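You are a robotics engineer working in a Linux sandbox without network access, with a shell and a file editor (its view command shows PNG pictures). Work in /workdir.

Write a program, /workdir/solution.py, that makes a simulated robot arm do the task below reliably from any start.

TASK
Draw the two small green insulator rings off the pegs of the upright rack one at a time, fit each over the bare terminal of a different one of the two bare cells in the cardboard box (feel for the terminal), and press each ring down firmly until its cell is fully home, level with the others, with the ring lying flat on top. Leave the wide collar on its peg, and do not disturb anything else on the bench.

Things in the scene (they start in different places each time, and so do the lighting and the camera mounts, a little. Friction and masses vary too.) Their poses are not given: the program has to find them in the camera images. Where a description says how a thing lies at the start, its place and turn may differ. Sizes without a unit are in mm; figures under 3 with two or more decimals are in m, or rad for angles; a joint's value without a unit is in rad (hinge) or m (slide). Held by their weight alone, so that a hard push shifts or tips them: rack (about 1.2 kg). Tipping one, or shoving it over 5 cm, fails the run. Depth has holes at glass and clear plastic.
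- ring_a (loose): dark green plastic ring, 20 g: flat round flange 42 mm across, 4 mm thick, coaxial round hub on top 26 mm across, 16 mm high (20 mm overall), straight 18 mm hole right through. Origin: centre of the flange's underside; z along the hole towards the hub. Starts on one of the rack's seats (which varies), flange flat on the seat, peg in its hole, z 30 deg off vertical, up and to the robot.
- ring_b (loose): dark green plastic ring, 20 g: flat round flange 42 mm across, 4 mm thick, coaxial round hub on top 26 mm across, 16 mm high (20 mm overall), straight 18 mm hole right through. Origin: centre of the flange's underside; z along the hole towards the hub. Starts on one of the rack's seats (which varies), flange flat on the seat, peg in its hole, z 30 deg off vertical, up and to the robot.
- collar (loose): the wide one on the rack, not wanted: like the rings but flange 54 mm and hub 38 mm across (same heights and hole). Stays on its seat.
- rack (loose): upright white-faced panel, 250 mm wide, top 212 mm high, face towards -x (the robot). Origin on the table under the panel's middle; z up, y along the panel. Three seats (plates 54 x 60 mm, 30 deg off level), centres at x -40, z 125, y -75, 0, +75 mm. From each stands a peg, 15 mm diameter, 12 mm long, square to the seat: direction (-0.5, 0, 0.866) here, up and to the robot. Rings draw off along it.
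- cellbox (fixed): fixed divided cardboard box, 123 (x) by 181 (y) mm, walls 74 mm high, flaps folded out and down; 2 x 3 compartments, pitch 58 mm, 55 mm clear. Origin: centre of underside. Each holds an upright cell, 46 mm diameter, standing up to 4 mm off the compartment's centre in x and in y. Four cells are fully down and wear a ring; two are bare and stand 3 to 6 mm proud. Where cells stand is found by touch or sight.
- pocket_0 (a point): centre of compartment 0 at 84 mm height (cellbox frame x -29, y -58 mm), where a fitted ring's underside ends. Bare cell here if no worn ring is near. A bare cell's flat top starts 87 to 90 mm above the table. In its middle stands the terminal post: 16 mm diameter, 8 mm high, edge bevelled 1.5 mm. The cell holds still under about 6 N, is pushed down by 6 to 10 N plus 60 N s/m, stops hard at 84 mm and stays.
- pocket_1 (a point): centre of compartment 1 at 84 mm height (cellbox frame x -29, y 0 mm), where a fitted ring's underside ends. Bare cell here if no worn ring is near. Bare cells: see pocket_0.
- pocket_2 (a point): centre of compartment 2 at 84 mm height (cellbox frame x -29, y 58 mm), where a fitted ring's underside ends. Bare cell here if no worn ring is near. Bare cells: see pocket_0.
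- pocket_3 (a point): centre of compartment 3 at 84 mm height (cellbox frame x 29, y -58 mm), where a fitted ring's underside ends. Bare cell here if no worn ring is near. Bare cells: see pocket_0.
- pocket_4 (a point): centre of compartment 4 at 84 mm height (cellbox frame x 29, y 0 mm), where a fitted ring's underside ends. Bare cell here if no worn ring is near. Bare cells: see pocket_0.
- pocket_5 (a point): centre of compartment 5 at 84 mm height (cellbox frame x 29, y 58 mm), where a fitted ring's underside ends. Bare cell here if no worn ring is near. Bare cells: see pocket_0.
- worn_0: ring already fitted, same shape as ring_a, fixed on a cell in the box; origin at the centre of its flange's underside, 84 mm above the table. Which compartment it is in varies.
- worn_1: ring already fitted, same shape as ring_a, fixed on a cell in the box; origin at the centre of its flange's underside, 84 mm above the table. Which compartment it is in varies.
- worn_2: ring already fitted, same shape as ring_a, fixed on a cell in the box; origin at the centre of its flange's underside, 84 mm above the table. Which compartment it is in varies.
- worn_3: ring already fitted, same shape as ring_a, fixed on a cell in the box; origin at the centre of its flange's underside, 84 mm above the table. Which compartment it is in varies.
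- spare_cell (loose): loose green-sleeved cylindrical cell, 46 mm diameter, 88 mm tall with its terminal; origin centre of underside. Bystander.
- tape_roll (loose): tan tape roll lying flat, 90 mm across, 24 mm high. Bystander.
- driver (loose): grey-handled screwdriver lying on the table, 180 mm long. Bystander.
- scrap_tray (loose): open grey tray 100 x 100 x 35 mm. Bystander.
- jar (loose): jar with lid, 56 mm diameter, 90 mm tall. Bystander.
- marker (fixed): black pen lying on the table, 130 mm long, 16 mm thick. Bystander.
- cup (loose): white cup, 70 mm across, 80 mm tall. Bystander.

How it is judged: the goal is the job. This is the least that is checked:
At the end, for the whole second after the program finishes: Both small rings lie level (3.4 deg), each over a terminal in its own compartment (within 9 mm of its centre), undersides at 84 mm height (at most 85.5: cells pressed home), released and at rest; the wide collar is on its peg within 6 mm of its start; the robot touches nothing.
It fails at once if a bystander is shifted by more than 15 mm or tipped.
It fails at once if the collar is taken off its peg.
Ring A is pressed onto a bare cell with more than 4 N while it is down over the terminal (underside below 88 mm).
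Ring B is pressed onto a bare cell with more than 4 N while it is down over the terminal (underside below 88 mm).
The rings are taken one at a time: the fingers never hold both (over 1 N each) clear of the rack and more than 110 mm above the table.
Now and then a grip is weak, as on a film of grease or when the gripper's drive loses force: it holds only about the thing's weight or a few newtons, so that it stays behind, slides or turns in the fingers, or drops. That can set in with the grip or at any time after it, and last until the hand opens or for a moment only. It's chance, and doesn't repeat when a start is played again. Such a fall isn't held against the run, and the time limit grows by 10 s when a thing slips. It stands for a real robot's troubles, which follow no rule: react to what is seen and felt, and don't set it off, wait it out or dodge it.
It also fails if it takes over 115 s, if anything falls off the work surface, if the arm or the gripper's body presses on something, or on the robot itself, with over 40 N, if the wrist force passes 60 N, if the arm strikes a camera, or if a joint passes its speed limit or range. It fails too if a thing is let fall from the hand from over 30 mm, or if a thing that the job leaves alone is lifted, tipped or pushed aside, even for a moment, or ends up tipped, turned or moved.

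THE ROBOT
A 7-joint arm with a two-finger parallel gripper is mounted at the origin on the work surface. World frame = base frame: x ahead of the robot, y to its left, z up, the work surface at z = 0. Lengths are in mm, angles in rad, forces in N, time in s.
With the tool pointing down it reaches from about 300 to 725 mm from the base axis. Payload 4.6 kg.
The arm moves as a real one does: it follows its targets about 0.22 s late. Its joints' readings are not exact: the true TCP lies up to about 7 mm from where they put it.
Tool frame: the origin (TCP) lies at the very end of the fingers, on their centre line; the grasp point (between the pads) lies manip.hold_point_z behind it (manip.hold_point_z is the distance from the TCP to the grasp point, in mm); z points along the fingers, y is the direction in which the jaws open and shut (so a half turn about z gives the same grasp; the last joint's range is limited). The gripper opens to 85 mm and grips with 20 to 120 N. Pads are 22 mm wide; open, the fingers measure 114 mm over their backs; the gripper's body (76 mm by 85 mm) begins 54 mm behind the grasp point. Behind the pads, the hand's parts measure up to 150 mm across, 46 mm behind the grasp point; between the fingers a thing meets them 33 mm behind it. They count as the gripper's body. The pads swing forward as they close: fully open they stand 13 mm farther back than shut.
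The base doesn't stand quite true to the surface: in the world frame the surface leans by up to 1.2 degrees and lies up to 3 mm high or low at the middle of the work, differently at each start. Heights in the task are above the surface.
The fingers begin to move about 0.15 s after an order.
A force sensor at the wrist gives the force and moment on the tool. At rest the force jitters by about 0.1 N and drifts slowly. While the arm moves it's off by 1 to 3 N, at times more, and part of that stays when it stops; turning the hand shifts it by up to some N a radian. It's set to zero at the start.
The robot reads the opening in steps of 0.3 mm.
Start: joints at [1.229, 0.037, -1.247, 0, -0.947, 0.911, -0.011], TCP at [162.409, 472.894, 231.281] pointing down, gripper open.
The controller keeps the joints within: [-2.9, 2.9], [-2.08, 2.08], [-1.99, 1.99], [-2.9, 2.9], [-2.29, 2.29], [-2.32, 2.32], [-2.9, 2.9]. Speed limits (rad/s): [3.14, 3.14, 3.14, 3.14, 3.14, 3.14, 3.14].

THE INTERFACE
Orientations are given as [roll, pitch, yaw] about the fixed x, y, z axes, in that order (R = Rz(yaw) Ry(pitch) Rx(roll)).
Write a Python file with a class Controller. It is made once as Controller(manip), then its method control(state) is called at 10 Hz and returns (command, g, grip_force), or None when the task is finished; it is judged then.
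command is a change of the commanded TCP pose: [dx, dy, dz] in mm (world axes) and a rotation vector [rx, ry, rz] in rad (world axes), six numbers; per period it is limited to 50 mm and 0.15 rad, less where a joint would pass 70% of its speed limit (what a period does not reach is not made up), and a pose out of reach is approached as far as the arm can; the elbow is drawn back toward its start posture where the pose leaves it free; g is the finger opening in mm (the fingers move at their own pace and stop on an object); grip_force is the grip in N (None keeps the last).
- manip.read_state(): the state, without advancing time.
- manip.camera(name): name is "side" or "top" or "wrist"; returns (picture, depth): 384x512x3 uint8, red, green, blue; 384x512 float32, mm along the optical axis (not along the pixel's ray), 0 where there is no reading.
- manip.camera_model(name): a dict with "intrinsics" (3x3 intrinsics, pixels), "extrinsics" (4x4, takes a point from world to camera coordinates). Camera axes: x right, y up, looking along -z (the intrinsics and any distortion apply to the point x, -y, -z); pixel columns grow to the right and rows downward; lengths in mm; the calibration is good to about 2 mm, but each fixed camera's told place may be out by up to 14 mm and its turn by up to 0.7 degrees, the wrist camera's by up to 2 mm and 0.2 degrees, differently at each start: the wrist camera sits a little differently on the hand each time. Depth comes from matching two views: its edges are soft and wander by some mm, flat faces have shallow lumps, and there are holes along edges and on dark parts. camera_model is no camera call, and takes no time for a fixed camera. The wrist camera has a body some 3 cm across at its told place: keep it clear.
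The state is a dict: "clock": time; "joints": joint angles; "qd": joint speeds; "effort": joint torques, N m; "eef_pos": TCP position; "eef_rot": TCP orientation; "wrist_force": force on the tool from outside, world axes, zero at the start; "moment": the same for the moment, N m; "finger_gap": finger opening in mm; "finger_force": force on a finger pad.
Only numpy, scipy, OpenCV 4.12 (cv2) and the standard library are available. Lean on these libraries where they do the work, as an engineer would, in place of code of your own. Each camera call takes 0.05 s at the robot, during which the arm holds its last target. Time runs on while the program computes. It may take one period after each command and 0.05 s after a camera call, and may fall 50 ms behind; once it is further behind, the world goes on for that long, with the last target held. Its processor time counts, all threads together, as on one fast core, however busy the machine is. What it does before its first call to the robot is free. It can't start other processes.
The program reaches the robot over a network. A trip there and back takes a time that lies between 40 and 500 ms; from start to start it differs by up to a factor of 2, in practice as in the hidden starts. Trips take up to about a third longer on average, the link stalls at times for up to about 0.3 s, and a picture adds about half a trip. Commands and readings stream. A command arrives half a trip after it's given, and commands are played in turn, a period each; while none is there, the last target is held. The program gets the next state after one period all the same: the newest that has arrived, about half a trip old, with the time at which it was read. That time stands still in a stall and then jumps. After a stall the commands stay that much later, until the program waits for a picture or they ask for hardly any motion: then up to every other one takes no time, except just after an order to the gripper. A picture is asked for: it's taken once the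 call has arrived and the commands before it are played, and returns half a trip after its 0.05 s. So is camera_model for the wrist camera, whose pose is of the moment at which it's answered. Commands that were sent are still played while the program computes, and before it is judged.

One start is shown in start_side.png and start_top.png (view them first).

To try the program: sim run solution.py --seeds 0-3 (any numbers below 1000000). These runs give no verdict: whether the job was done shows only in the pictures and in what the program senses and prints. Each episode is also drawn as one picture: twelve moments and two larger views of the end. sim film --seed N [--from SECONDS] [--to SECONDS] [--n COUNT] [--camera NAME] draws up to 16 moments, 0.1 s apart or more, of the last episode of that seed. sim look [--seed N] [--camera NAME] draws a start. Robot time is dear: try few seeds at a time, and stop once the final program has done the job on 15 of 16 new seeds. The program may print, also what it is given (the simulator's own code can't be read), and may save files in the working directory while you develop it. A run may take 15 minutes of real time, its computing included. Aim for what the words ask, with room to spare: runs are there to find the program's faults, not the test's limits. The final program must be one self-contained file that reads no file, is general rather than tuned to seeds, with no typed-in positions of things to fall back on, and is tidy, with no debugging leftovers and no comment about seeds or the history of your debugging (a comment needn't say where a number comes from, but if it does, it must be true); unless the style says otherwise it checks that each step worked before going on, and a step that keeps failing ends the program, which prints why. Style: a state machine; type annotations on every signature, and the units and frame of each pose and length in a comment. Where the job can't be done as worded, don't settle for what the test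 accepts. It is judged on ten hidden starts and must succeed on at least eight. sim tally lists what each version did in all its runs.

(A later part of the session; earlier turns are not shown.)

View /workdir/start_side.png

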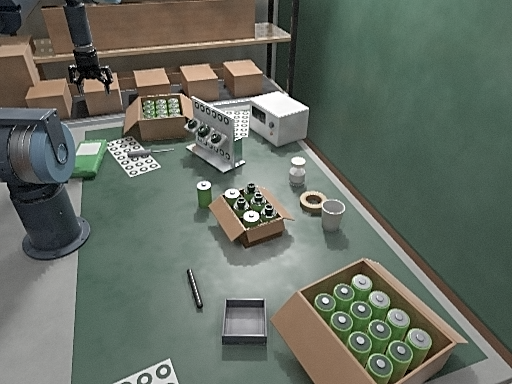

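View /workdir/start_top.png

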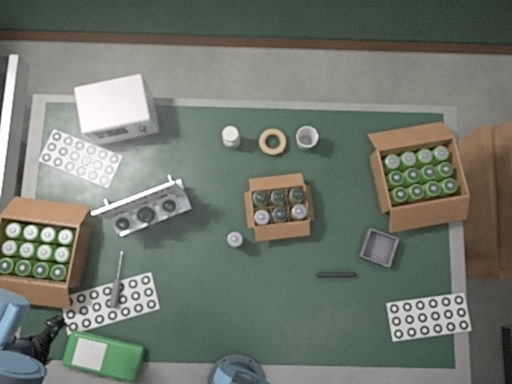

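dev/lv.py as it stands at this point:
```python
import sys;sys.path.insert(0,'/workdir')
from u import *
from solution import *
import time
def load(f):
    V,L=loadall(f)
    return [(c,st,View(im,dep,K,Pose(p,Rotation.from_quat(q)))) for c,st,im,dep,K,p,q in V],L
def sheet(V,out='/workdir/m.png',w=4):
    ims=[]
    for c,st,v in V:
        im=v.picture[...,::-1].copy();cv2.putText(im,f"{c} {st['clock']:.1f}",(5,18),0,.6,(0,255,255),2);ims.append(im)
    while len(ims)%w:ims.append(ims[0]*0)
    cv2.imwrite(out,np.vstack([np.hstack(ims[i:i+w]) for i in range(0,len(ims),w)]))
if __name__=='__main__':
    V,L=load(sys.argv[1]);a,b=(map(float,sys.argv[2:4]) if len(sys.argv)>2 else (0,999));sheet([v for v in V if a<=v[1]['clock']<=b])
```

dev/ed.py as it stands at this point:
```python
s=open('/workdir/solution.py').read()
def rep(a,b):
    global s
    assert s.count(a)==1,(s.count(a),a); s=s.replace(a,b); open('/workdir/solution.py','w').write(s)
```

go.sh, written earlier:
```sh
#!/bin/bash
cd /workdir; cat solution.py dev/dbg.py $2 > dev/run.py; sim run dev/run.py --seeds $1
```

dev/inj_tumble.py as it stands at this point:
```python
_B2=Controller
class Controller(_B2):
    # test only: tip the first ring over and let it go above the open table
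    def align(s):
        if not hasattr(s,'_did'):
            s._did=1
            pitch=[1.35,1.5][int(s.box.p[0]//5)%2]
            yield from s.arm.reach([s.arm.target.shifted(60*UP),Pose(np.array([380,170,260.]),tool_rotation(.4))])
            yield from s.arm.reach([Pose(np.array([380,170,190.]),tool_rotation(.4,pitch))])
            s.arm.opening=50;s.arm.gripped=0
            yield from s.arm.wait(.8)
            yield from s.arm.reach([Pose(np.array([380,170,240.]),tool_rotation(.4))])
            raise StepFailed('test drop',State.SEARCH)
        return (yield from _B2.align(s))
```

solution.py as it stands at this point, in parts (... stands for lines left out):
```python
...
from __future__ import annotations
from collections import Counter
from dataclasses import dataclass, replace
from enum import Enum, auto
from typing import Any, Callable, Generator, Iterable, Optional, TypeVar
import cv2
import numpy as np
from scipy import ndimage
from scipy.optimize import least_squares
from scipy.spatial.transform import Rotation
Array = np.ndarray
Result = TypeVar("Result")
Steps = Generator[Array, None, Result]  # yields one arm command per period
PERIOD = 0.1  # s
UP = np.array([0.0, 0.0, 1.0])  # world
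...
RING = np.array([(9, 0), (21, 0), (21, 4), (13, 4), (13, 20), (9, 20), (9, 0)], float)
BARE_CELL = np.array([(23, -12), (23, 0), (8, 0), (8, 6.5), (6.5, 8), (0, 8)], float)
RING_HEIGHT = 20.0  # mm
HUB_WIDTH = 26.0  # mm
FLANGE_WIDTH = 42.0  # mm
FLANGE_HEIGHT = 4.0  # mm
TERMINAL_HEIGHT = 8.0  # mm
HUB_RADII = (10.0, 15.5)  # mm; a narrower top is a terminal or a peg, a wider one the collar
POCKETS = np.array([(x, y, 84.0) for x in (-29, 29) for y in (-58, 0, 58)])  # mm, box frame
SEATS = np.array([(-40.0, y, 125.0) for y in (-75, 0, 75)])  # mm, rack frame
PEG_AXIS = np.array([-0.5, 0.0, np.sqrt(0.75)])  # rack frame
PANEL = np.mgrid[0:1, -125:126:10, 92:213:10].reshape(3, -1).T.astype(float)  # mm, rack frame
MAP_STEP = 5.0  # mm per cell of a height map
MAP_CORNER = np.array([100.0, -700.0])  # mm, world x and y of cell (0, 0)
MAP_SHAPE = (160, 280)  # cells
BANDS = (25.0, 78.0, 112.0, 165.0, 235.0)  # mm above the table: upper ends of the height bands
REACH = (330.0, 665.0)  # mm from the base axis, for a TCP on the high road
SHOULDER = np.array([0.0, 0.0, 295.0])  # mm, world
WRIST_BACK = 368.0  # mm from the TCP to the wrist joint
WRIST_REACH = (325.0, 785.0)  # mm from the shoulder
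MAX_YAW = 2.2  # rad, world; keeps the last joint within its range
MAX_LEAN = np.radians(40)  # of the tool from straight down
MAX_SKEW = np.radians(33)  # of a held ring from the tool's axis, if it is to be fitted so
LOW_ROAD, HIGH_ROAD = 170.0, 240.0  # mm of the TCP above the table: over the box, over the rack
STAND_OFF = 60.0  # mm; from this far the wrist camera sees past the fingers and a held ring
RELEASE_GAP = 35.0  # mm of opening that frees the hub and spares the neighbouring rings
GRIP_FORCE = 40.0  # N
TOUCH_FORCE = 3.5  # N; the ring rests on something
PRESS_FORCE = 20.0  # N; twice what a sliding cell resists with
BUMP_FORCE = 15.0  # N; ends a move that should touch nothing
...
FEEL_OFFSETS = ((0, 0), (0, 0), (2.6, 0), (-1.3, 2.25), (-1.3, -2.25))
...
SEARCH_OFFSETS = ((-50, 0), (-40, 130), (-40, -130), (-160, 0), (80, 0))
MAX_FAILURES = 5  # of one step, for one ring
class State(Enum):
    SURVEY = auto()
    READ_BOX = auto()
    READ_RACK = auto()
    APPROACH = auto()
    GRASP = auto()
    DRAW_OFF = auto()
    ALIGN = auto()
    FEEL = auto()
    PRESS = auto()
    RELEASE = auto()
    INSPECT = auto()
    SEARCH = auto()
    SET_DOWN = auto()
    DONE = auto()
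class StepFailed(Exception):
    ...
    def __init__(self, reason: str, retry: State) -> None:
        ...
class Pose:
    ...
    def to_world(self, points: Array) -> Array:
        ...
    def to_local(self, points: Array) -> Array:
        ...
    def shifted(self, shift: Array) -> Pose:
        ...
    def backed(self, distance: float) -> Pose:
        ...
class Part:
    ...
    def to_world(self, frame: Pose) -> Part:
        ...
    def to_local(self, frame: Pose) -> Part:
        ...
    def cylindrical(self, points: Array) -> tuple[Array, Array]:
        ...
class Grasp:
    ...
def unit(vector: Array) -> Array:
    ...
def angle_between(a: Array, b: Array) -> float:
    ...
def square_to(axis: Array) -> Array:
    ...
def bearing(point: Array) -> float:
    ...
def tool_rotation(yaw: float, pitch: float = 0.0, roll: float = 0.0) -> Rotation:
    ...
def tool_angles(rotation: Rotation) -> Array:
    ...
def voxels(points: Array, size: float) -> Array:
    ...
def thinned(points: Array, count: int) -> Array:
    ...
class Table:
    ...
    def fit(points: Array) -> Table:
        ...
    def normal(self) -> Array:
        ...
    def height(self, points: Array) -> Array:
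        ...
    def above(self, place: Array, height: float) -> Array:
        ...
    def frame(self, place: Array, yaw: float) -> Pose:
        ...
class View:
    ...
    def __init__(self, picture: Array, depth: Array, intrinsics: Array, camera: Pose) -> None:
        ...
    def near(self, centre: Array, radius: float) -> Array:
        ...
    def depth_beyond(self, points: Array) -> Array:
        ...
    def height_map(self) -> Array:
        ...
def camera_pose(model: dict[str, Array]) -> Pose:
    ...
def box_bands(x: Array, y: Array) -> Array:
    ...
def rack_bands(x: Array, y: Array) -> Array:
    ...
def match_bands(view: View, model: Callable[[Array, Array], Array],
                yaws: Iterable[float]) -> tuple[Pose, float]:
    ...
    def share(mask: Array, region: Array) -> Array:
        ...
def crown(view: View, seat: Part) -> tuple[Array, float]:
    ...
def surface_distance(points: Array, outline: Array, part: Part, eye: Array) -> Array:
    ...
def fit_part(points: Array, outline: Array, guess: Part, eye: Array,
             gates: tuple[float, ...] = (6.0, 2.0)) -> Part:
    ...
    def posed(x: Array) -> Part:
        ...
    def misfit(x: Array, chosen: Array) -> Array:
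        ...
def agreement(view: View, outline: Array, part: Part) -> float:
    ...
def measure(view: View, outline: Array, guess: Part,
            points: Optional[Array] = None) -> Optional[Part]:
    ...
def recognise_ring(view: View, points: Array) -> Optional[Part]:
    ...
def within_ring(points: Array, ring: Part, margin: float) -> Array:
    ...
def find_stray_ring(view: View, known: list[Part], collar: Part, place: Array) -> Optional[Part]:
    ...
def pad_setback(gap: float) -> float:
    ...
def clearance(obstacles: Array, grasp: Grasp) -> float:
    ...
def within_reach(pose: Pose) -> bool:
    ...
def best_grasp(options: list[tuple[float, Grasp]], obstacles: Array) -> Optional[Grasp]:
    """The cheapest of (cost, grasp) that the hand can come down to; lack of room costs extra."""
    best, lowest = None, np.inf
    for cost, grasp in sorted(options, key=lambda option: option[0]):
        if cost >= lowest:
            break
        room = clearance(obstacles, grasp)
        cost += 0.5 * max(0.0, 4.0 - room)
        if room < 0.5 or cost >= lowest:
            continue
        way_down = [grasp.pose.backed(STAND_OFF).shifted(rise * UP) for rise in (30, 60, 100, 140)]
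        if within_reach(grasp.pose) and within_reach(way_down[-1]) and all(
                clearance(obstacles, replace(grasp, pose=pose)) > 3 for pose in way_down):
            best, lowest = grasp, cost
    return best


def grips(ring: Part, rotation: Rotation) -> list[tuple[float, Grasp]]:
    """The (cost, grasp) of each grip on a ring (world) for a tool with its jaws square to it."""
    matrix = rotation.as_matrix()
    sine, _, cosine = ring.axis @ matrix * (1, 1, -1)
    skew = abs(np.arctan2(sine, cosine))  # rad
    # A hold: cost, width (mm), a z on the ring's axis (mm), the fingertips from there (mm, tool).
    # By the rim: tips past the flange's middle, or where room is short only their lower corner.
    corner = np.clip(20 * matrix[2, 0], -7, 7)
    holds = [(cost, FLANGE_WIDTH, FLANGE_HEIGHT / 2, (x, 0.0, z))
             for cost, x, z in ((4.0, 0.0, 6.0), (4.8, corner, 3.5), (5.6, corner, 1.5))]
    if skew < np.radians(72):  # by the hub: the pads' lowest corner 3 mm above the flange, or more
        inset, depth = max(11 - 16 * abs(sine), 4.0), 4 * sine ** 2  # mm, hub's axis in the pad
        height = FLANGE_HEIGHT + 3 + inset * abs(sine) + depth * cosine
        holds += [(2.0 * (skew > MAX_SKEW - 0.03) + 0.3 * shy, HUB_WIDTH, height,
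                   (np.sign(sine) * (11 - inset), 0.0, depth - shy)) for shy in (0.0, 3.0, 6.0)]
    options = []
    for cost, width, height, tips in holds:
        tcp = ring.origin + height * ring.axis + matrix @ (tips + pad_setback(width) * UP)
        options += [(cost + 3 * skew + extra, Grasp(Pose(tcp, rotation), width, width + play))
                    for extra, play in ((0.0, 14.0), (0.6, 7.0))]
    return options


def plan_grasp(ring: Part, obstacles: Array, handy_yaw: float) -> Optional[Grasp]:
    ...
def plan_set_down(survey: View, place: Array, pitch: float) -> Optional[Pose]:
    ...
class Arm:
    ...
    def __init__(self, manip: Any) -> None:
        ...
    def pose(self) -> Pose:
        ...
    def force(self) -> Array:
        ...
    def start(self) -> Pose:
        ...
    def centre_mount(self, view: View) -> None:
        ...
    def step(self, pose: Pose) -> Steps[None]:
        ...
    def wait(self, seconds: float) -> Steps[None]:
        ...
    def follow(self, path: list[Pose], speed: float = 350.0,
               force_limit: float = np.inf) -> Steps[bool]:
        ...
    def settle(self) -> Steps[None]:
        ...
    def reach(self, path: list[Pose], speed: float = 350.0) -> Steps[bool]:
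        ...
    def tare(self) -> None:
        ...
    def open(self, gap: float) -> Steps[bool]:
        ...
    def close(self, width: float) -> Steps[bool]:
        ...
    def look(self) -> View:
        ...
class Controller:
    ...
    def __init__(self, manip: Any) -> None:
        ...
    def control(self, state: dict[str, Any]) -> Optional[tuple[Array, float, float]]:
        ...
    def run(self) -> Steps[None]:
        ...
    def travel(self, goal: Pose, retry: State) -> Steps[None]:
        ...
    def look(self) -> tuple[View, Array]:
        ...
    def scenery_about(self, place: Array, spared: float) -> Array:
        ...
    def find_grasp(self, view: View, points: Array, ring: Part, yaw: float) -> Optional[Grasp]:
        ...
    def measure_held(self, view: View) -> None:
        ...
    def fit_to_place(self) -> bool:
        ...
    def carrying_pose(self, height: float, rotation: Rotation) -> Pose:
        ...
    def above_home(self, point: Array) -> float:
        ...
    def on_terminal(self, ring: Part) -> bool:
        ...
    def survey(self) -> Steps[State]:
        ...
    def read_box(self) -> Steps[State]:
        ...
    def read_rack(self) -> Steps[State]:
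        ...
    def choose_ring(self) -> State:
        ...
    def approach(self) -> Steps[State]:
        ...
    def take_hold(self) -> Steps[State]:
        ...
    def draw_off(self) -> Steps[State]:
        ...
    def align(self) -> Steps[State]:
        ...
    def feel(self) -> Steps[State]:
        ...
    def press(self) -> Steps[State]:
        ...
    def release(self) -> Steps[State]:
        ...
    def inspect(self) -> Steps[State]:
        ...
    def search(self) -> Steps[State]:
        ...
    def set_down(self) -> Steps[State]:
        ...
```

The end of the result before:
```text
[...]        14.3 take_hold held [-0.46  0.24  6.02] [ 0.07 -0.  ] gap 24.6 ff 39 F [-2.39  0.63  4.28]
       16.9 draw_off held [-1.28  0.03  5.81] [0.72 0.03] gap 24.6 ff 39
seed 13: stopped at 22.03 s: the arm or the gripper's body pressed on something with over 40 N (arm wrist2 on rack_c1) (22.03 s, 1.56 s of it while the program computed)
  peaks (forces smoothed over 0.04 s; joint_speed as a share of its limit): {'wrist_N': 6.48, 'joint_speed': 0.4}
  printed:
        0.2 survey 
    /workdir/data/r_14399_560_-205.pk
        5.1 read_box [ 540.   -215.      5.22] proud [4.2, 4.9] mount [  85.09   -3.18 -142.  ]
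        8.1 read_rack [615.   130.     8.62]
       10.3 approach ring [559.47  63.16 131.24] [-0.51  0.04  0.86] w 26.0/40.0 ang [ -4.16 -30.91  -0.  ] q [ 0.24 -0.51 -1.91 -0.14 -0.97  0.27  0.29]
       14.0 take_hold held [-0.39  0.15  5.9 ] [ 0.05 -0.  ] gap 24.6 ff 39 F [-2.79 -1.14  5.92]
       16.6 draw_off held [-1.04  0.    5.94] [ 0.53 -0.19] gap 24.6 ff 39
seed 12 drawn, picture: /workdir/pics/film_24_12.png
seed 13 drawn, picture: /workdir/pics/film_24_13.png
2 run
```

```bash
cd /workdir/dev; cat > t6.py <<'E'
from lv import *
import solution
def run(f,rackp,yaw):
    V,L=load(f)
    v=V[0][2];b=match_bands(v,box_bands,np.radians(np.arange(-20,21,2)))[0]
    worn=[];
    for p in b.to_world(POCKETS):
        top,rad=crown(v,Part(p,UP))
        if rad>10: worn.append(measure(v,RING,Part(top-20*UP,UP)))
    C=Controller(None);C.rack=v.table.frame(np.array(rackp),yaw)
    for i,(c,st,v) in enumerate(V[:9]):
        if c=='draw_off':continue
        C.arm.state=st;C.arm.look=lambda:v;_,P=C.look()
        if c!='search':continue
        r=find_stray_ring(v,worn,Part(np.array([650,130,125.]),UP),np.array([600,-100,0.]))
        print(i,r)
        if r is None: continue
        def spy(options,obst):
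            res=[(clearance(obst,g),within_reach(g.pose),within_reach(g.pose.backed(60).shifted(140*UP)),c,g) for c,g in options]
            res.sort(key=lambda x:-x[0])
            for room,a,b,c,g in res[:6]:
                print('  ',round(room,1),a,b,round(c,1),g.width,g.opening,np.degrees(tool_angles(g.pose.r)),np.degrees(angle_between(r.to_local(g.pose).axis,-UP)).round())
            g=res[0][4];k=np.argsort([clearance(np.array([o,o,o]),g) for o in obst])[:6];print(np.c_[g.pose.to_local(obst[k]),np.array(r.cylindrical(obst[k])).T,v.table.height(obst[k])])
            return real(options,obst)
        real=best_grasp;solution.best_grasp=spy
        print('   ->',C.find_grasp(v,P,r,0) is not None)
run('../data/r_14081*',[680,210.],.27)
run('../data/r_14303_635*',[680,210.],.27)
E
python3 t6.py; python3 lv.py '../data/r_14303_635*' 18 34
```

View /workdir/m.png

```text
4 Part(origin=array([ 616.894, -147.798,   85.899]), axis=array([0.818, 0.284, 0.501]))
   -2.1 True True 8.2 26.0 33.0 [15.338 -7.828 -8.728] 67.0
   -2.4 True True 8.3 26.0 33.0 [ 11.575  -8.693 -17.429] 67.0
   -2.6 True True 7.8 26.0 33.0 [14.203 -0.413 -8.646] 60.0
   -3.2 True True 7.4 26.0 33.0 [ 11.575  -8.693 -17.429] 67.0
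   -3.3 True True 7.6 26.0 40.0 [15.338 -7.828 -8.728] 67.0
   -3.4 True True 7.7 26.0 40.0 [ 11.575  -8.693 -17.429] 67.0
[[  6.791  25.504  -9.358  25.921  28.848 103.993]
 [  3.025  28.131  -9.817  28.872  25.545 104.264]
 [  7.55   21.949  -7.395  22.094  28.799 101.696]
 [  3.553  27.977  -7.872  28.336  25.289 102.41 ]
 [  9.664 -20.834  -3.049  20.96   29.088  91.967]
 [  3.155  29.309  -9.474  29.944  25.534 104.106]]
   -> False
5 None
6 Part(origin=array([ 618.807, -147.574,   86.044]), axis=array([0.812, 0.286, 0.509]))
   -2.5 True True 8.3 26.0 33.0 [ 11.775  -9.28  -17.35 ] 68.0
   -3.3 True True 8.2 26.0 33.0 [15.545 -8.419 -8.688] 68.0
   -3.4 True True 7.7 26.0 40.0 [ 11.775  -9.28  -17.35 ] 68.0
   -3.5 True True 7.8 26.0 33.0 [14.415 -1.004 -8.595] 60.0
   -4.0 True True 7.4 26.0 33.0 [ 11.775  -9.28  -17.35 ] 68.0
   -4.1 True True 7.6 26.0 40.0 [15.545 -8.419 -8.688] 68.0
[[  8.027 -26.35  -11.468  27.049  30.798  95.058]
 [  9.281 -19.819 -15.007  21.726  33.31  100.448]
 [  2.817 -19.875  -3.71   19.897  23.015  88.695]
 [  7.668  22.026  -4.171  22.032  27.674 101.724]
 [  1.938 -22.147  -3.06   22.157  21.955  87.298]
 [ 10.226 -17.589 -15.91   19.93   34.529 102.084]]
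   -> False
7 None
8 None
4 Part(origin=array([ 618.335, -144.325,   86.364]), axis=array([0.749, 0.155, 0.644]))
   -1.8 True True 8.0 26.0 33.0 [ 11.656 -17.588   0.   ] 68.0
   -2.2 True True 7.4 26.0 40.0 [ 11.656 -17.588   0.   ] 68.0
   -2.2 True True 8.1 26.0 33.0 [  7.653 -17.855  -8.023] 68.0
   -2.4 True True 10.3 42.0 49.0 [  8.807 -25.278  -8.448] 75.0
   -2.4 True True 7.5 26.0 40.0 [  7.653 -17.855  -8.023] 68.0
   -2.5 True True 9.7 42.0 56.0 [  8.807 -25.278  -8.448] 75.0
[[  8.831  21.767  -5.723  21.773  29.342 101.572]
 [  9.122  20.862  -4.927  20.865  29.307 100.918]
 [  5.832  26.017  -8.024  26.288  27.452 102.776]
 [  9.518  23.512  -7.734  23.604  30.746 103.669]
 [  9.841 -20.152  -4.158  20.197  29.676 101.054]
 [  8.018  25.546  -7.372  25.652  29.222 102.833]]
   -> False
5 Part(origin=array([ 620.833, -142.879,   86.844]), axis=array([0.725, 0.145, 0.674]))
   -1.3 True True 8.1 26.0 33.0 [  7.289 -20.117  -7.855] 67.0
   -1.9 True True 7.5 26.0 40.0 [  7.289 -20.117  -7.855] 67.0
   -2.0 True True 8.0 26.0 33.0 [ 11.347 -19.855   0.   ] 68.0
   -2.2 True True 7.2 26.0 33.0 [  7.289 -20.117  -7.855] 67.0
   -2.2 True True 7.7 26.0 33.0 [  6.241 -12.684  -7.558] 60.0
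   -2.4 True True 9.9 42.0 49.0 [  7.289 -20.117  -7.855] 67.0
[[  7.87  -20.954  -6.078  20.988  28.59  100.197]
 [  9.161  22.093  -3.66   22.147  28.857 103.427]
 [  7.952 -22.688  -5.985  22.713  28.631  99.936]
 [  8.432  21.806  -2.39   21.941  27.699 101.96 ]
 [ 10.551 -18.081  -7.388  18.133  31.569 102.678]
 [ 11.058 -24.175  -7.406  24.204  32.044 102.156]]
   -> False
6 None
7 None
8 Part(origin=array([ 619.72 , -144.433,   85.828]), axis=array([0.747, 0.151, 0.648]))
   -1.8 True True 7.5 26.0 40.0 [  7.451 -18.128  -8.003] 68.0
   -1.8 True True 8.1 26.0 33.0 [  7.451 -18.128  -8.003] 68.0
   -2.3 True True 8.0 26.0 33.0 [ 11.46  -17.861   0.   ] 68.0
   -2.4 True True 9.3 42.0 56.0 [ -8.033 -15.604 -30.566] 60.0
   -2.4 True True 9.9 42.0 49.0 [ -8.033 -15.604 -30.566] 60.0
   -2.4 True True 9.8 42.0 49.0 [ 11.46  -17.861   0.   ] 68.0
[[  7.874 -20.571  -7.832  20.762  29.265 100.802]
 [  9.43  -20.824  -9.525  21.164  31.351 102.855]
 [ 10.241 -24.554 -10.544  24.946  32.489 103.63 ]
 [  9.429 -17.87   -7.619  17.983  30.62  101.405]
 [ 10.523 -28.581 -10.846  28.946  32.866 103.529]
 [  9.557 -25.599  -3.222  25.685  29.056  96.392]]
   -> False
```

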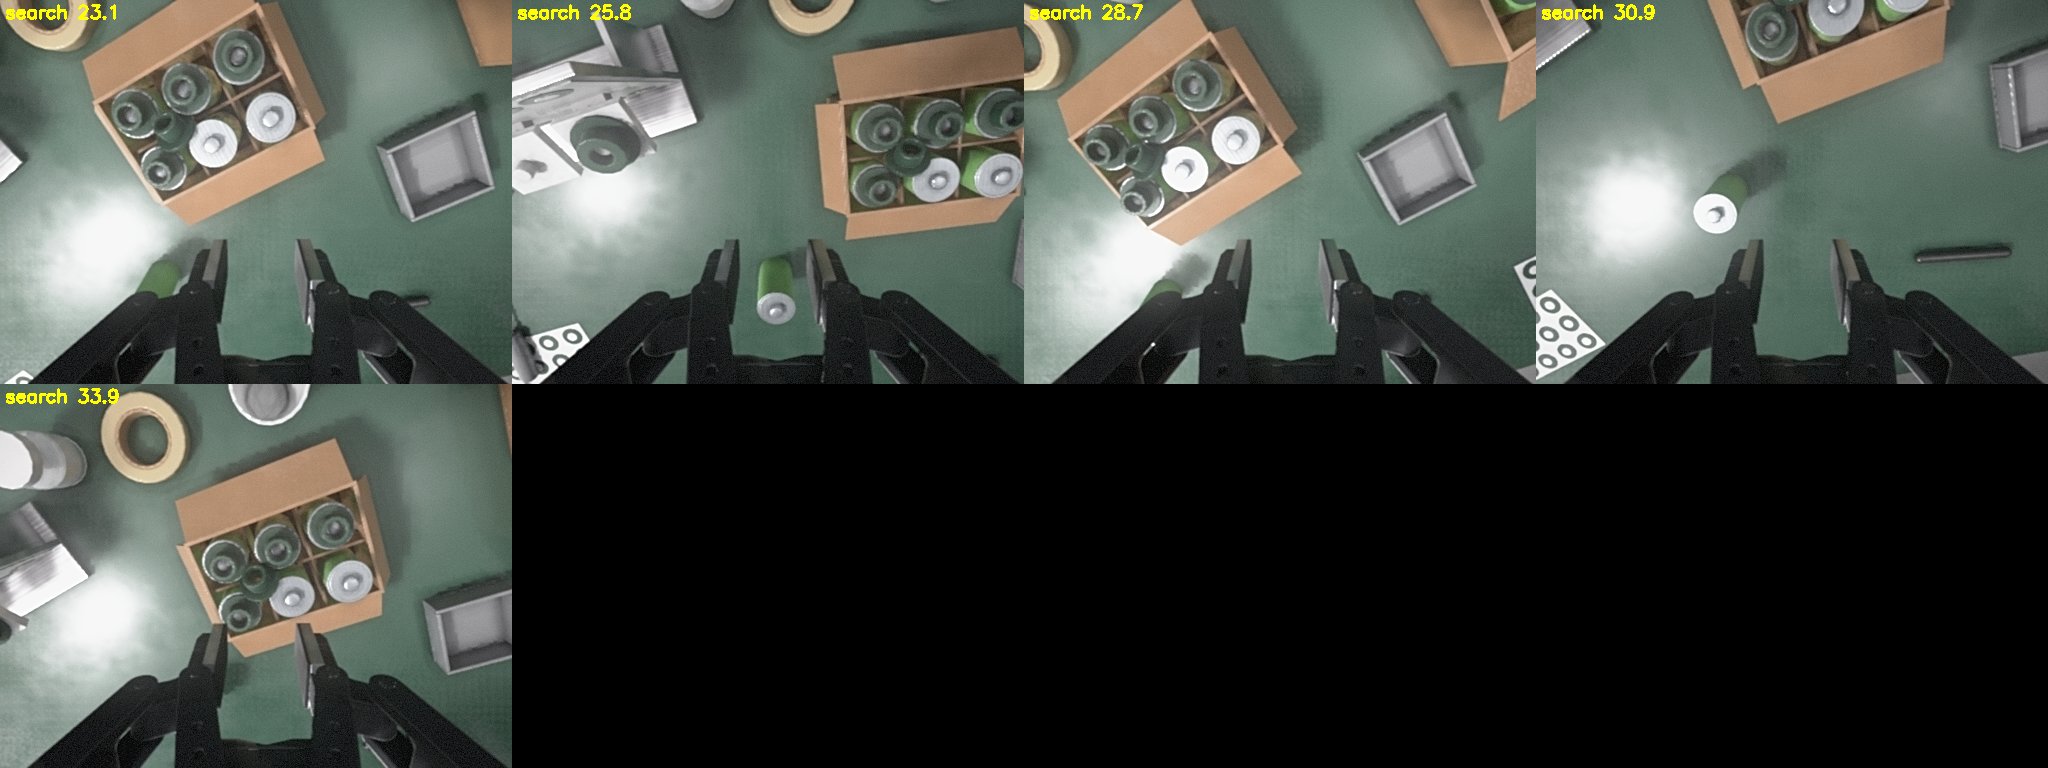

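```bash
cd /workdir/dev; python3 - <<'E'
from ed import rep
rep('''    if skew < np.radians(72):''','''    if abs(sine) > 0.6:  # or across a chord short of the middle, where friction still holds
        rimward = -np.sign(sine) * np.array([cosine, 0.0, sine])
        holds += [(4.5 + 0.2 * short, 2 * np.sqrt((FLANGE_WIDTH / 2) ** 2 - short ** 2),
                   FLANGE_HEIGHT / 2, short * rimward + (x, 0.0, 0.0))
                  for short in (4.0, 8.0) for x in (0.0, -5.0, 5.0)]
    if skew < np.radians(72):''')
E
python3 t6.py | grep -A3 -E "Part|->" | grep -v "\[\[\|^ \[\|^--"; python3 t5.py | head -4
sed -i 's/np.array(\[380,170,\([0-9]*\).\])/np.array([400,110,\1.])/g; s/tool_rotation(.4,pitch)/tool_rotation(1.6,pitch)/' inj_tumble.py
sed -i 's/np.array(\[400,110,260.\]),tool_rotation(.4)/np.array([400,110,300.]),tool_rotation(1.6)/; s/400,110,190\./400,110,230./; s/400,110,240\./400,110,270./' inj_tumble.py; cat inj_tumble.py
```

```text
4 Part(origin=array([ 616.894, -147.798,   85.899]), axis=array([0.818, 0.284, 0.501]))
   -1.8 True False 8.9 38.8329756778952 45.8329756778952 [10.65  21.818 -9.319] 37.0
   -1.8 True False 9.3 38.8329756778952 45.8329756778952 [11.9   14.413 -8.929] 45.0
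   -1.9 True True 9.7 38.8329756778952 45.8329756778952 [13.07   7.001 -8.711] 52.0
   -> False
5 None
6 Part(origin=array([ 618.807, -147.574,   86.044]), axis=array([0.812, 0.286, 0.509]))
   -1.6 True False 8.9 38.8329756778952 45.8329756778952 [10.897 21.232 -9.224] 38.0
   -1.8 True False 9.4 38.8329756778952 45.8329756778952 [26.661 13.825  8.852] 45.0
   -2.0 True False 8.3 38.8329756778952 52.8329756778952 [10.897 21.232 -9.224] 38.0
   -> False
7 None
8 None
4 Part(origin=array([ 618.335, -144.325,   86.364]), axis=array([0.749, 0.155, 0.644]))
   -0.1 True False 8.8 38.8329756778952 45.8329756778952 [ 3.564 11.872 -7.802] 38.0
   -0.4 True False 8.2 38.8329756778952 52.8329756778952 [ 3.564 11.872 -7.802] 38.0
   -0.4 True True 9.2 38.8329756778952 45.8329756778952 [ 4.582  4.44  -7.657] 45.0
   -> False
5 Part(origin=array([ 620.833, -142.879,   86.844]), axis=array([0.725, 0.145, 0.674]))
   -0.1 True True 8.8 38.8329756778952 45.8329756778952 [ 3.315  9.627 -7.479] 37.0
   -0.2 True True 9.2 38.8329756778952 45.8329756778952 [ 4.289  2.19  -7.378] 45.0
   -0.2 True True 8.2 38.8329756778952 52.8329756778952 [ 3.315  9.627 -7.479] 37.0
   -> False
6 None
7 None
8 Part(origin=array([ 619.72 , -144.433,   85.828]), axis=array([0.747, 0.151, 0.648]))
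   -0.6 True False 8.8 38.8329756778952 45.8329756778952 [ 3.376 11.601 -7.763] 38.0
   -0.6 True False 8.1 38.8329756778952 52.8329756778952 [11.46  12.139  0.   ] 37.0
   -0.6 True False 8.7 38.8329756778952 45.8329756778952 [11.46  12.139  0.   ] 37.0
   -> False
approach 4714 0.014 0.09 (26.0, 40.0, array([ 15.544, -31.038,   0.   ]), Part(origin=array([-0.   , -0.   ,  5.784]), axis=array([ 0., -0., -1.])))
search 5364 0.017 0.24 None
search 6551 0.016 0.28 None
search 8067 0.016 0.26 None
_B2=Controller
class Controller(_B2):
    # test only: tip the first ring over and let it go above the open table
    def align(s):
        if not hasattr(s,'_did'):
            s._did=1
            pitch=[1.35,1.5][int(s.box.p[0]//5)%2]
            yield from s.arm.reach([s.arm.target.shifted(60*UP),Pose(np.array([400,110,300.]),tool_rotation(1.6))])
            yield from s.arm.reach([Pose(np.array([400,110,230.]),tool_rotation(1.6,pitch))])
            s.arm.opening=50;s.arm.gripped=0
            yield from s.arm.wait(.8)
            yield from s.arm.reach([Pose(np.array([400,110,270.]),tool_rotation(.4))])
            raise StepFailed('test drop',State.SEARCH)
        return (yield from _B2.align(s))
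```

```bash
cd /workdir/dev; python3 - <<'E'
from ed import rep
rep("for short in (4.0, 8.0) for x","for short in (4.0, 8.0, 10.5) for x")
rep("if room < 0.5 or cost >= lowest:","if room < -1.0 or cost >= lowest:  # depth noise takes over 1 mm from the true room")
rep("cost += 0.5 * max(0.0, 4.0 - room)","cost += 0.5 * max(0.0, 4.0 - room) + 2.0 * max(0.0, 1.0 - room)")
E
python3 t6.py | grep -A1 -E "Part|->" | grep -v "\[\[\|^ \[\|^--"; cd ..;  dev/go.sh 9 dev/inj_drop.py;  dev/go.sh 12-13 dev/inj_tumble.py
```

```text
4 Part(origin=array([ 616.894, -147.798,   85.899]), axis=array([0.818, 0.284, 0.501]))
   -0.7 True False 9.9 36.373066958946424 43.373066958946424 [26.467 14.413  8.929] 45.0
   -> True
5 None
6 Part(origin=array([ 618.807, -147.574,   86.044]), axis=array([0.812, 0.286, 0.509]))
   -0.3 True False 9.9 36.373066958946424 43.373066958946424 [26.661 13.825  8.852] 45.0
   -> True
7 None
4 Part(origin=array([ 618.335, -144.325,   86.364]), axis=array([0.749, 0.155, 0.644]))
   0.9 True False 9.3 36.373066958946424 43.373066958946424 [ 3.564 11.872 -7.802] 38.0
   -> True
5 Part(origin=array([ 620.833, -142.879,   86.844]), axis=array([0.725, 0.145, 0.674]))
   0.6 True True 9.3 36.373066958946424 43.373066958946424 [ 3.315  9.627 -7.479] 37.0
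   -> True
6 None
8 Part(origin=array([ 619.72 , -144.433,   85.828]), axis=array([0.747, 0.151, 0.648]))
   1.0 True False 9.3 36.373066958946424 43.373066958946424 [ 3.376 11.601 -7.763] 38.0
   -> True
seed 9: stopped at 52.32 s: the force at the wrist passed 60 N (52.32 s, 3.61 s of it while the program computed)
  peaks (forces smoothed over 0.04 s; joint_speed as a share of its limit): {'wrist_N': 60.97, 'joint_speed': 0.37}
  printed:
        0.2 survey 
    /workdir/data/r_14493_635_-165.pk
        5.4 read_box [ 625.   -175.      4.26] proud [5.1, 4.3] mount [  85.08   -3.09 -141.97]
        8.8 read_rack [680.   210.     3.36]
       10.9 approach ring [628.37 202.55 126.64] [-0.49 -0.13  0.86] w 26.0/40.0 ang [ 15.24 -30.53   0.  ] q [ 0.32 -0.2  -1.71 -0.02 -0.78  0.33  0.05]
       14.9 take_hold held [-0.82  0.15  6.05] [0.09 0.  ] gap 24.6 ff 39 F [-1.74 -0.81  2.55]
       17.6 draw_off held [-1.34 -0.12  5.94] [0.44 0.22] gap 24.6 ff 39
       dropped at [598.36 134.23 233.86]
    19.3 s, ALIGN: the ring slipped out of the fingers
       25.7 search ring [147.94 475.48  -1.25] [-0.93  0.18  0.31] w 26.0/40.0 ang [-10.66  -4.16   0.  ] q [ 0.33  0.6  -0.65  0.   -0.63  1.26 -0.01]
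    29.9 s, APPROACH: no ring with room to grip it is seen here
       43.8 search ring [343.73 564.17  90.17] [-0.01  0.01 -1.  ] w 42.0/49.0 ang [-49.89  23.34   0.29] q [ 1.3   0.28 -1.01 -0.   -0.82  1.03 -0.01]
       49.4 approach ring [343.57 560.08  88.16] [-0.01  0.   -1.  ] w 42.0/49.0 ang [-50.08  15.31  -0.29] q [ 0.71  0.45 -1.09  0.41 -0.7   0.89  1.6 ]
seed 9 drawn, picture: /workdir/pics/film_25_9.png
1 run
seed 12: ran (80.67 s, 3.02 s of it while the program computed)
  peaks (forces smoothed over 0.04 s; joint_speed as a share of its limit): {'wrist_N': 24.73, 'joint_speed': 0.48}
  printed:
        0.2 survey 
    /workdir/data/r_14547_455_-270.pk
        5.1 read_box [ 455.   -280.      6.39] proud [4.3, 5.0] mount [  85.08   -2.2  -141.93]
        8.4 read_rack [670.   150.     7.46]
       10.6 approach ring [609.87  86.5  130.56] [-0.53  0.1   0.84] w 26.0/40.0 ang [-10.47 -32.52   0.  ] q [ 0.36 -0.29 -1.77 -0.28 -0.86  0.36  0.58]
       14.4 take_hold held [-0.45  0.25  6.02] [ 0.07 -0.  ] gap 24.6 ff 39 F [-2.93  0.53  4.07]
       16.9 draw_off held [-1.25 -0.14  5.71] [0.96 0.11] gap 24.6 ff 39
    27.5 s, ALIGN: test drop
       29.7 search ring [309.37 218.32  -2.76] [-0.04  0.01  1.  ] w 26.0/40.0 ang [30.01 -1.66 -1.36] q [ 0.25 -0.37 -1.55  0.   -1.18  0.78 -0.02]
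       32.3 approach ring [308.08 220.89  -2.53] [-0.05 -0.01  1.  ] w 26.0/40.0 ang [30.03 -2.63 -0.96] q [ 0.64 -0.34 -1.92 -0.03 -1.08  0.46  0.12]
       36.2 take_hold held [-0.25  0.18  6.15] [ 0.05 -0.01] gap 24.6 ff 38 F [-1.55 -0.58 20.84]
       38.8 draw_off held [-0.99 -0.11  5.98] [1.29 0.06] gap 24.6 ff 39
       43.5 align held [-0.99 -0.04  6.  ] [1.43 0.18] gap 24.6 ff 39
       47.4 feel  F [-0.16  0.06 -0.19]
       51.5 press  F [-5.05  3.93 23.31] over home -0.0
       53.2 release 
    54.8 s: ring home, +0.1 mm from the others' level, leaning 0.1 deg
       54.8 inspect 
       58.4 approach ring [623.58 161.23 129.97] [-0.53  0.09  0.84] w 26.0/40.0 ang [ -9.87 -32.52   0.  ] q [ 0.52 -0.15 -1.67 -0.35 -0.8   0.42  0.74]
       62.2 take_hold held [-0.48  0.34  6.02] [ 0.07 -0.02] gap 24.6 ff 39 F [-3.84  0.36  5.41]
       64.8 draw_off held [-1.27  0.02  5.66] [ 0.93 -0.44] gap 24.6 ff 39
       67.8 align held [-1.17  0.06  5.77] [ 0.77 -0.06] gap 24.6 ff 39
       71.7 feel  F [-0.01  0.02  0.11]
       75.7 press  F [-4.59  2.01 22.3 ] over home 0.3
       77.4 release 
    79.1 s: ring home, +0.3 mm from the others' level, leaning 0.5 deg
       79.1 inspect 
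    Both rings are fitted and their cells are home.
seed 13: ran (111.07 s, 4.11 s of it while the program computed)
  peaks (forces smoothed over 0.04 s; joint_speed as a share of its limit): {'wrist_N': 21.25, 'joint_speed': 0.53}
  printed:
        0.2 survey 
    /workdir/data/r_14548_560_-205.pk
        5.0 read_box [ 545.   -210.      5.18] proud [4.2, 4.9] mount [  85.09   -3.12 -142.  ]
        8.1 read_rack [615.   130.     8.63]
       10.2 approach ring [559.42  63.33 131.31] [-0.51  0.04  0.86] w 26.0/40.0 ang [ -4.92 -30.68   0.  ] q [ 0.27 -0.51 -1.91 -0.18 -0.97  0.28  0.35]
       14.0 take_hold held [-0.39  0.16  5.91] [ 0.05 -0.  ] gap 24.6 ff 39 F [-2.82 -1.12  5.73]
       16.6 draw_off held [-1.1   0.07  6.14] [0.3  0.39] gap 24.6 ff 39
    27.3 s, ALIGN: test drop
       31.4 search ring [440.56 295.28  29.38] [-0.42 -0.78 -0.46] w 42.0/56.0 ang [ 61.6  -35.02   0.  ] q [ 0.59 -0.27 -1.47 -0.   -1.12  0.82 -0.01]
       34.5 approach ring [439.56 291.06  26.79] [-0.43 -0.78 -0.45] w 42.0/56.0 ang [ 60.93 -34.33   0.  ] q [-0.   -0.23 -1.99  0.59 -1.42 -0.28 -1.27]
    39.0 s, GRASP: the grip is weak
       40.9 approach ring [440.27 290.83  26.81] [-0.43 -0.78 -0.45] w 42.0/56.0 ang [ 61.3  -34.16   0.  ] q [ 0.   -0.22 -1.98  0.57 -1.44 -0.3  -1.24]
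       44.6 take_hold held [ 1.57 -0.1  -8.81] [-56.8   0. ] gap 40.3 ff 40 F [-0.35 -0.8   2.37]
       47.3 draw_off held [ 1.89  0.3  -8.51] [-56.79  -1.53] gap 40.3 ff 40
       54.8 set_down 
       60.7 search ring [407.6  285.85   8.94] [ 0.   -0.02  1.  ] w 26.0/40.0 ang [39.99 -0.5   0.88] q [ 0.88 -0.06 -1.31  0.   -1.    0.9  -0.01]
       63.3 approach ring [407.33 283.59   7.43] [-0.02 -0.03  1.  ] w 26.0/40.0 ang [40.01 -1.86  0.34] q [ 0.58  0.06 -1.56  0.02 -0.88  0.64 -0.12]
       67.0 take_hold held [-0.36 -0.02  6.04] [0.05 0.01] gap 24.6 ff 38 F [-3.15 -2.61 19.74]
       69.5 draw_off held [-1.24  0.18  5.95] [ 1.17 -0.2 ] gap 24.6 ff 39
       73.4 align held [-1.16  0.1   5.99] [ 1.31 -0.07] gap 24.6 ff 39
       77.1 feel  F [ 0.22 -0.05 -0.17]
       81.7 press  F [-4.69  1.6  19.65] over home -0.6
       83.4 release 
    85.2 s: ring home, -0.2 mm from the others' level, leaning 0.6 deg
       85.2 inspect 
       88.6 approach ring [570.86 215.04 131.87] [-0.51  0.03  0.86] w 26.0/40.0 ang [ -3.77 -30.82   0.  ] q [ 0.64 -0.26 -1.75 -0.35 -0.86  0.4   0.76]
       92.2 take_hold held [-0.44  0.28  5.93] [ 0.06 -0.02] gap 24.6 ff 39 F [-2.94 -0.3   4.52]
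       94.8 draw_off held [-0.99  0.12  5.93] [0.61 0.06] gap 24.6 ff 39
       97.9 align held [-1.   -0.01  5.95] [0.83 0.18] gap 24.6 ff 39
      101.7 feel  F [-0.12  0.    0.02]
      106.1 press  F [-4.21  1.5  20.12] over home -0.1
      107.8 release 
    109.5 s: ring home, +0.1 mm from the others' level, leaning 0.8 deg
      109.5 inspect 
    Both rings are fitted and their cells are home.
seed 12 drawn, picture: /workdir/pics/film_27_12.png
seed 13 drawn, picture: /workdir/pics/film_27_13.png
2 run
```

```bash
cd /workdir/dev; python3 - <<'E'
from lv import *
V,L=load('../data/r_14493*');V2,L=load('../data/r_14548*')
sheet(V[4:12]+[v for v in V2 if 28<v[1]['clock']<64])
E
```

View /workdir/m.png

```bash
cd /workdir; sim film --seed 9 --from 18.3 --to 20.5 --n 12 --camera top
```

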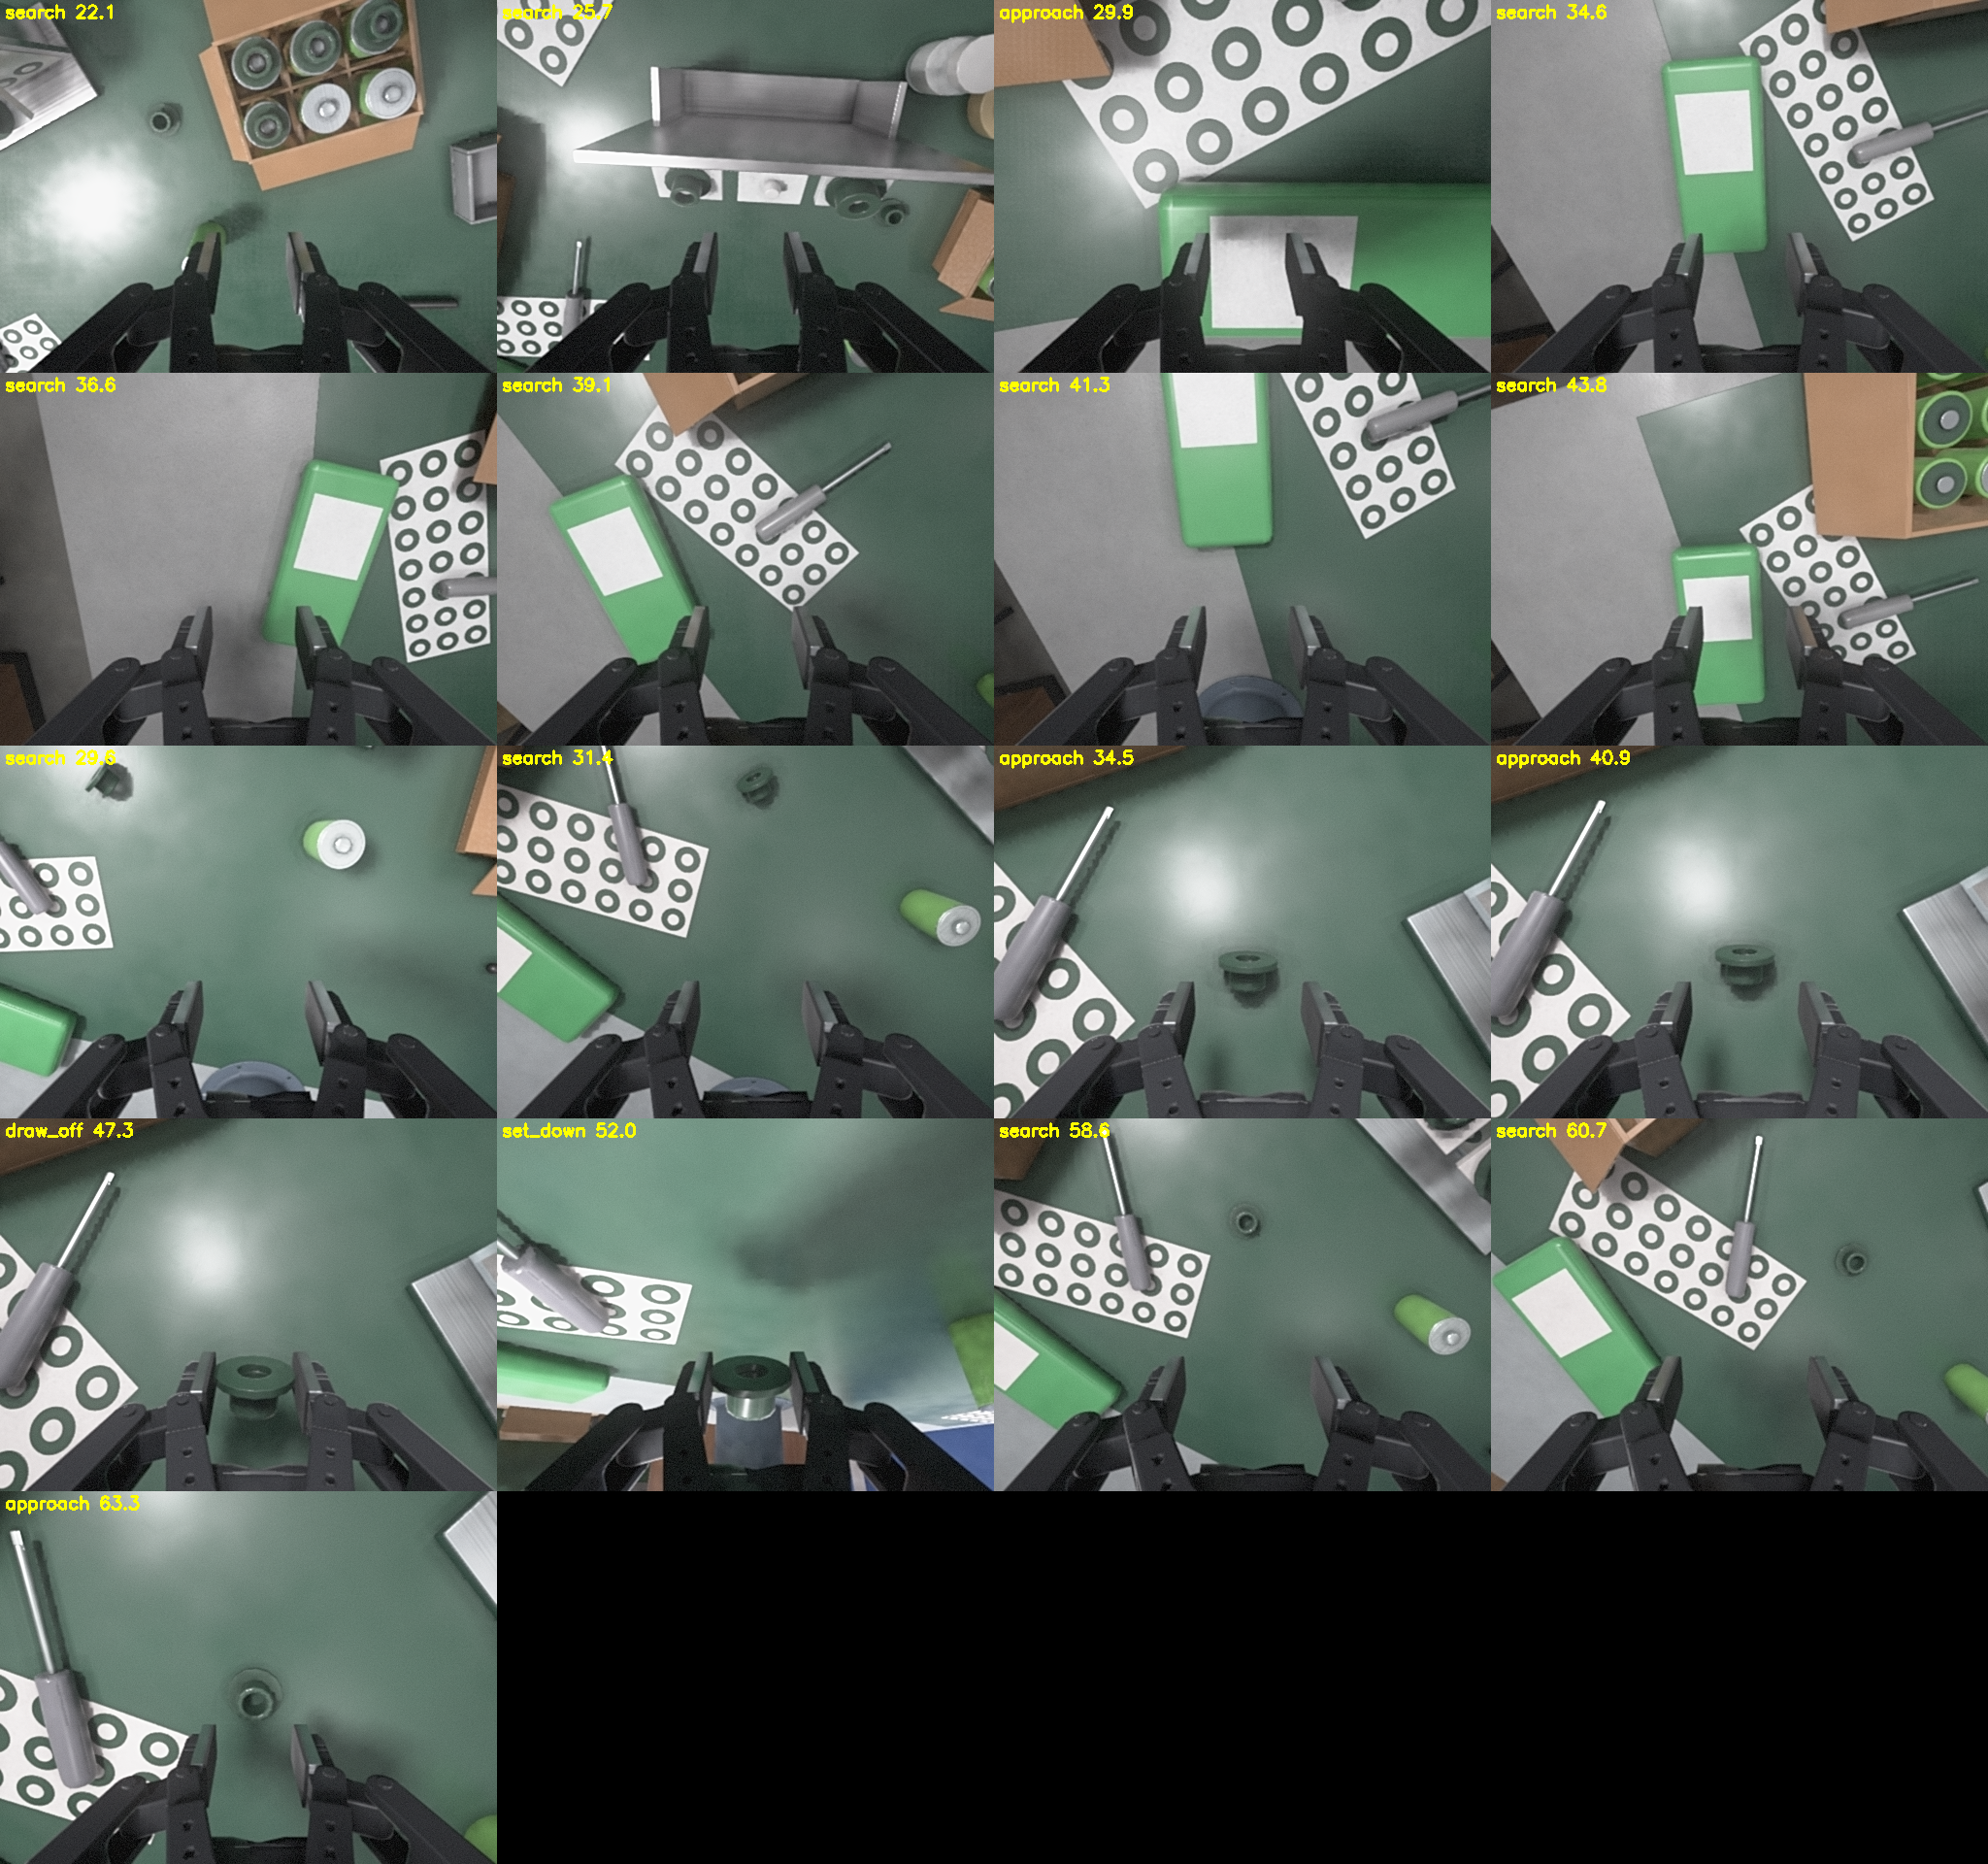

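```text
picture: /workdir/pics/part_0_9.png
```

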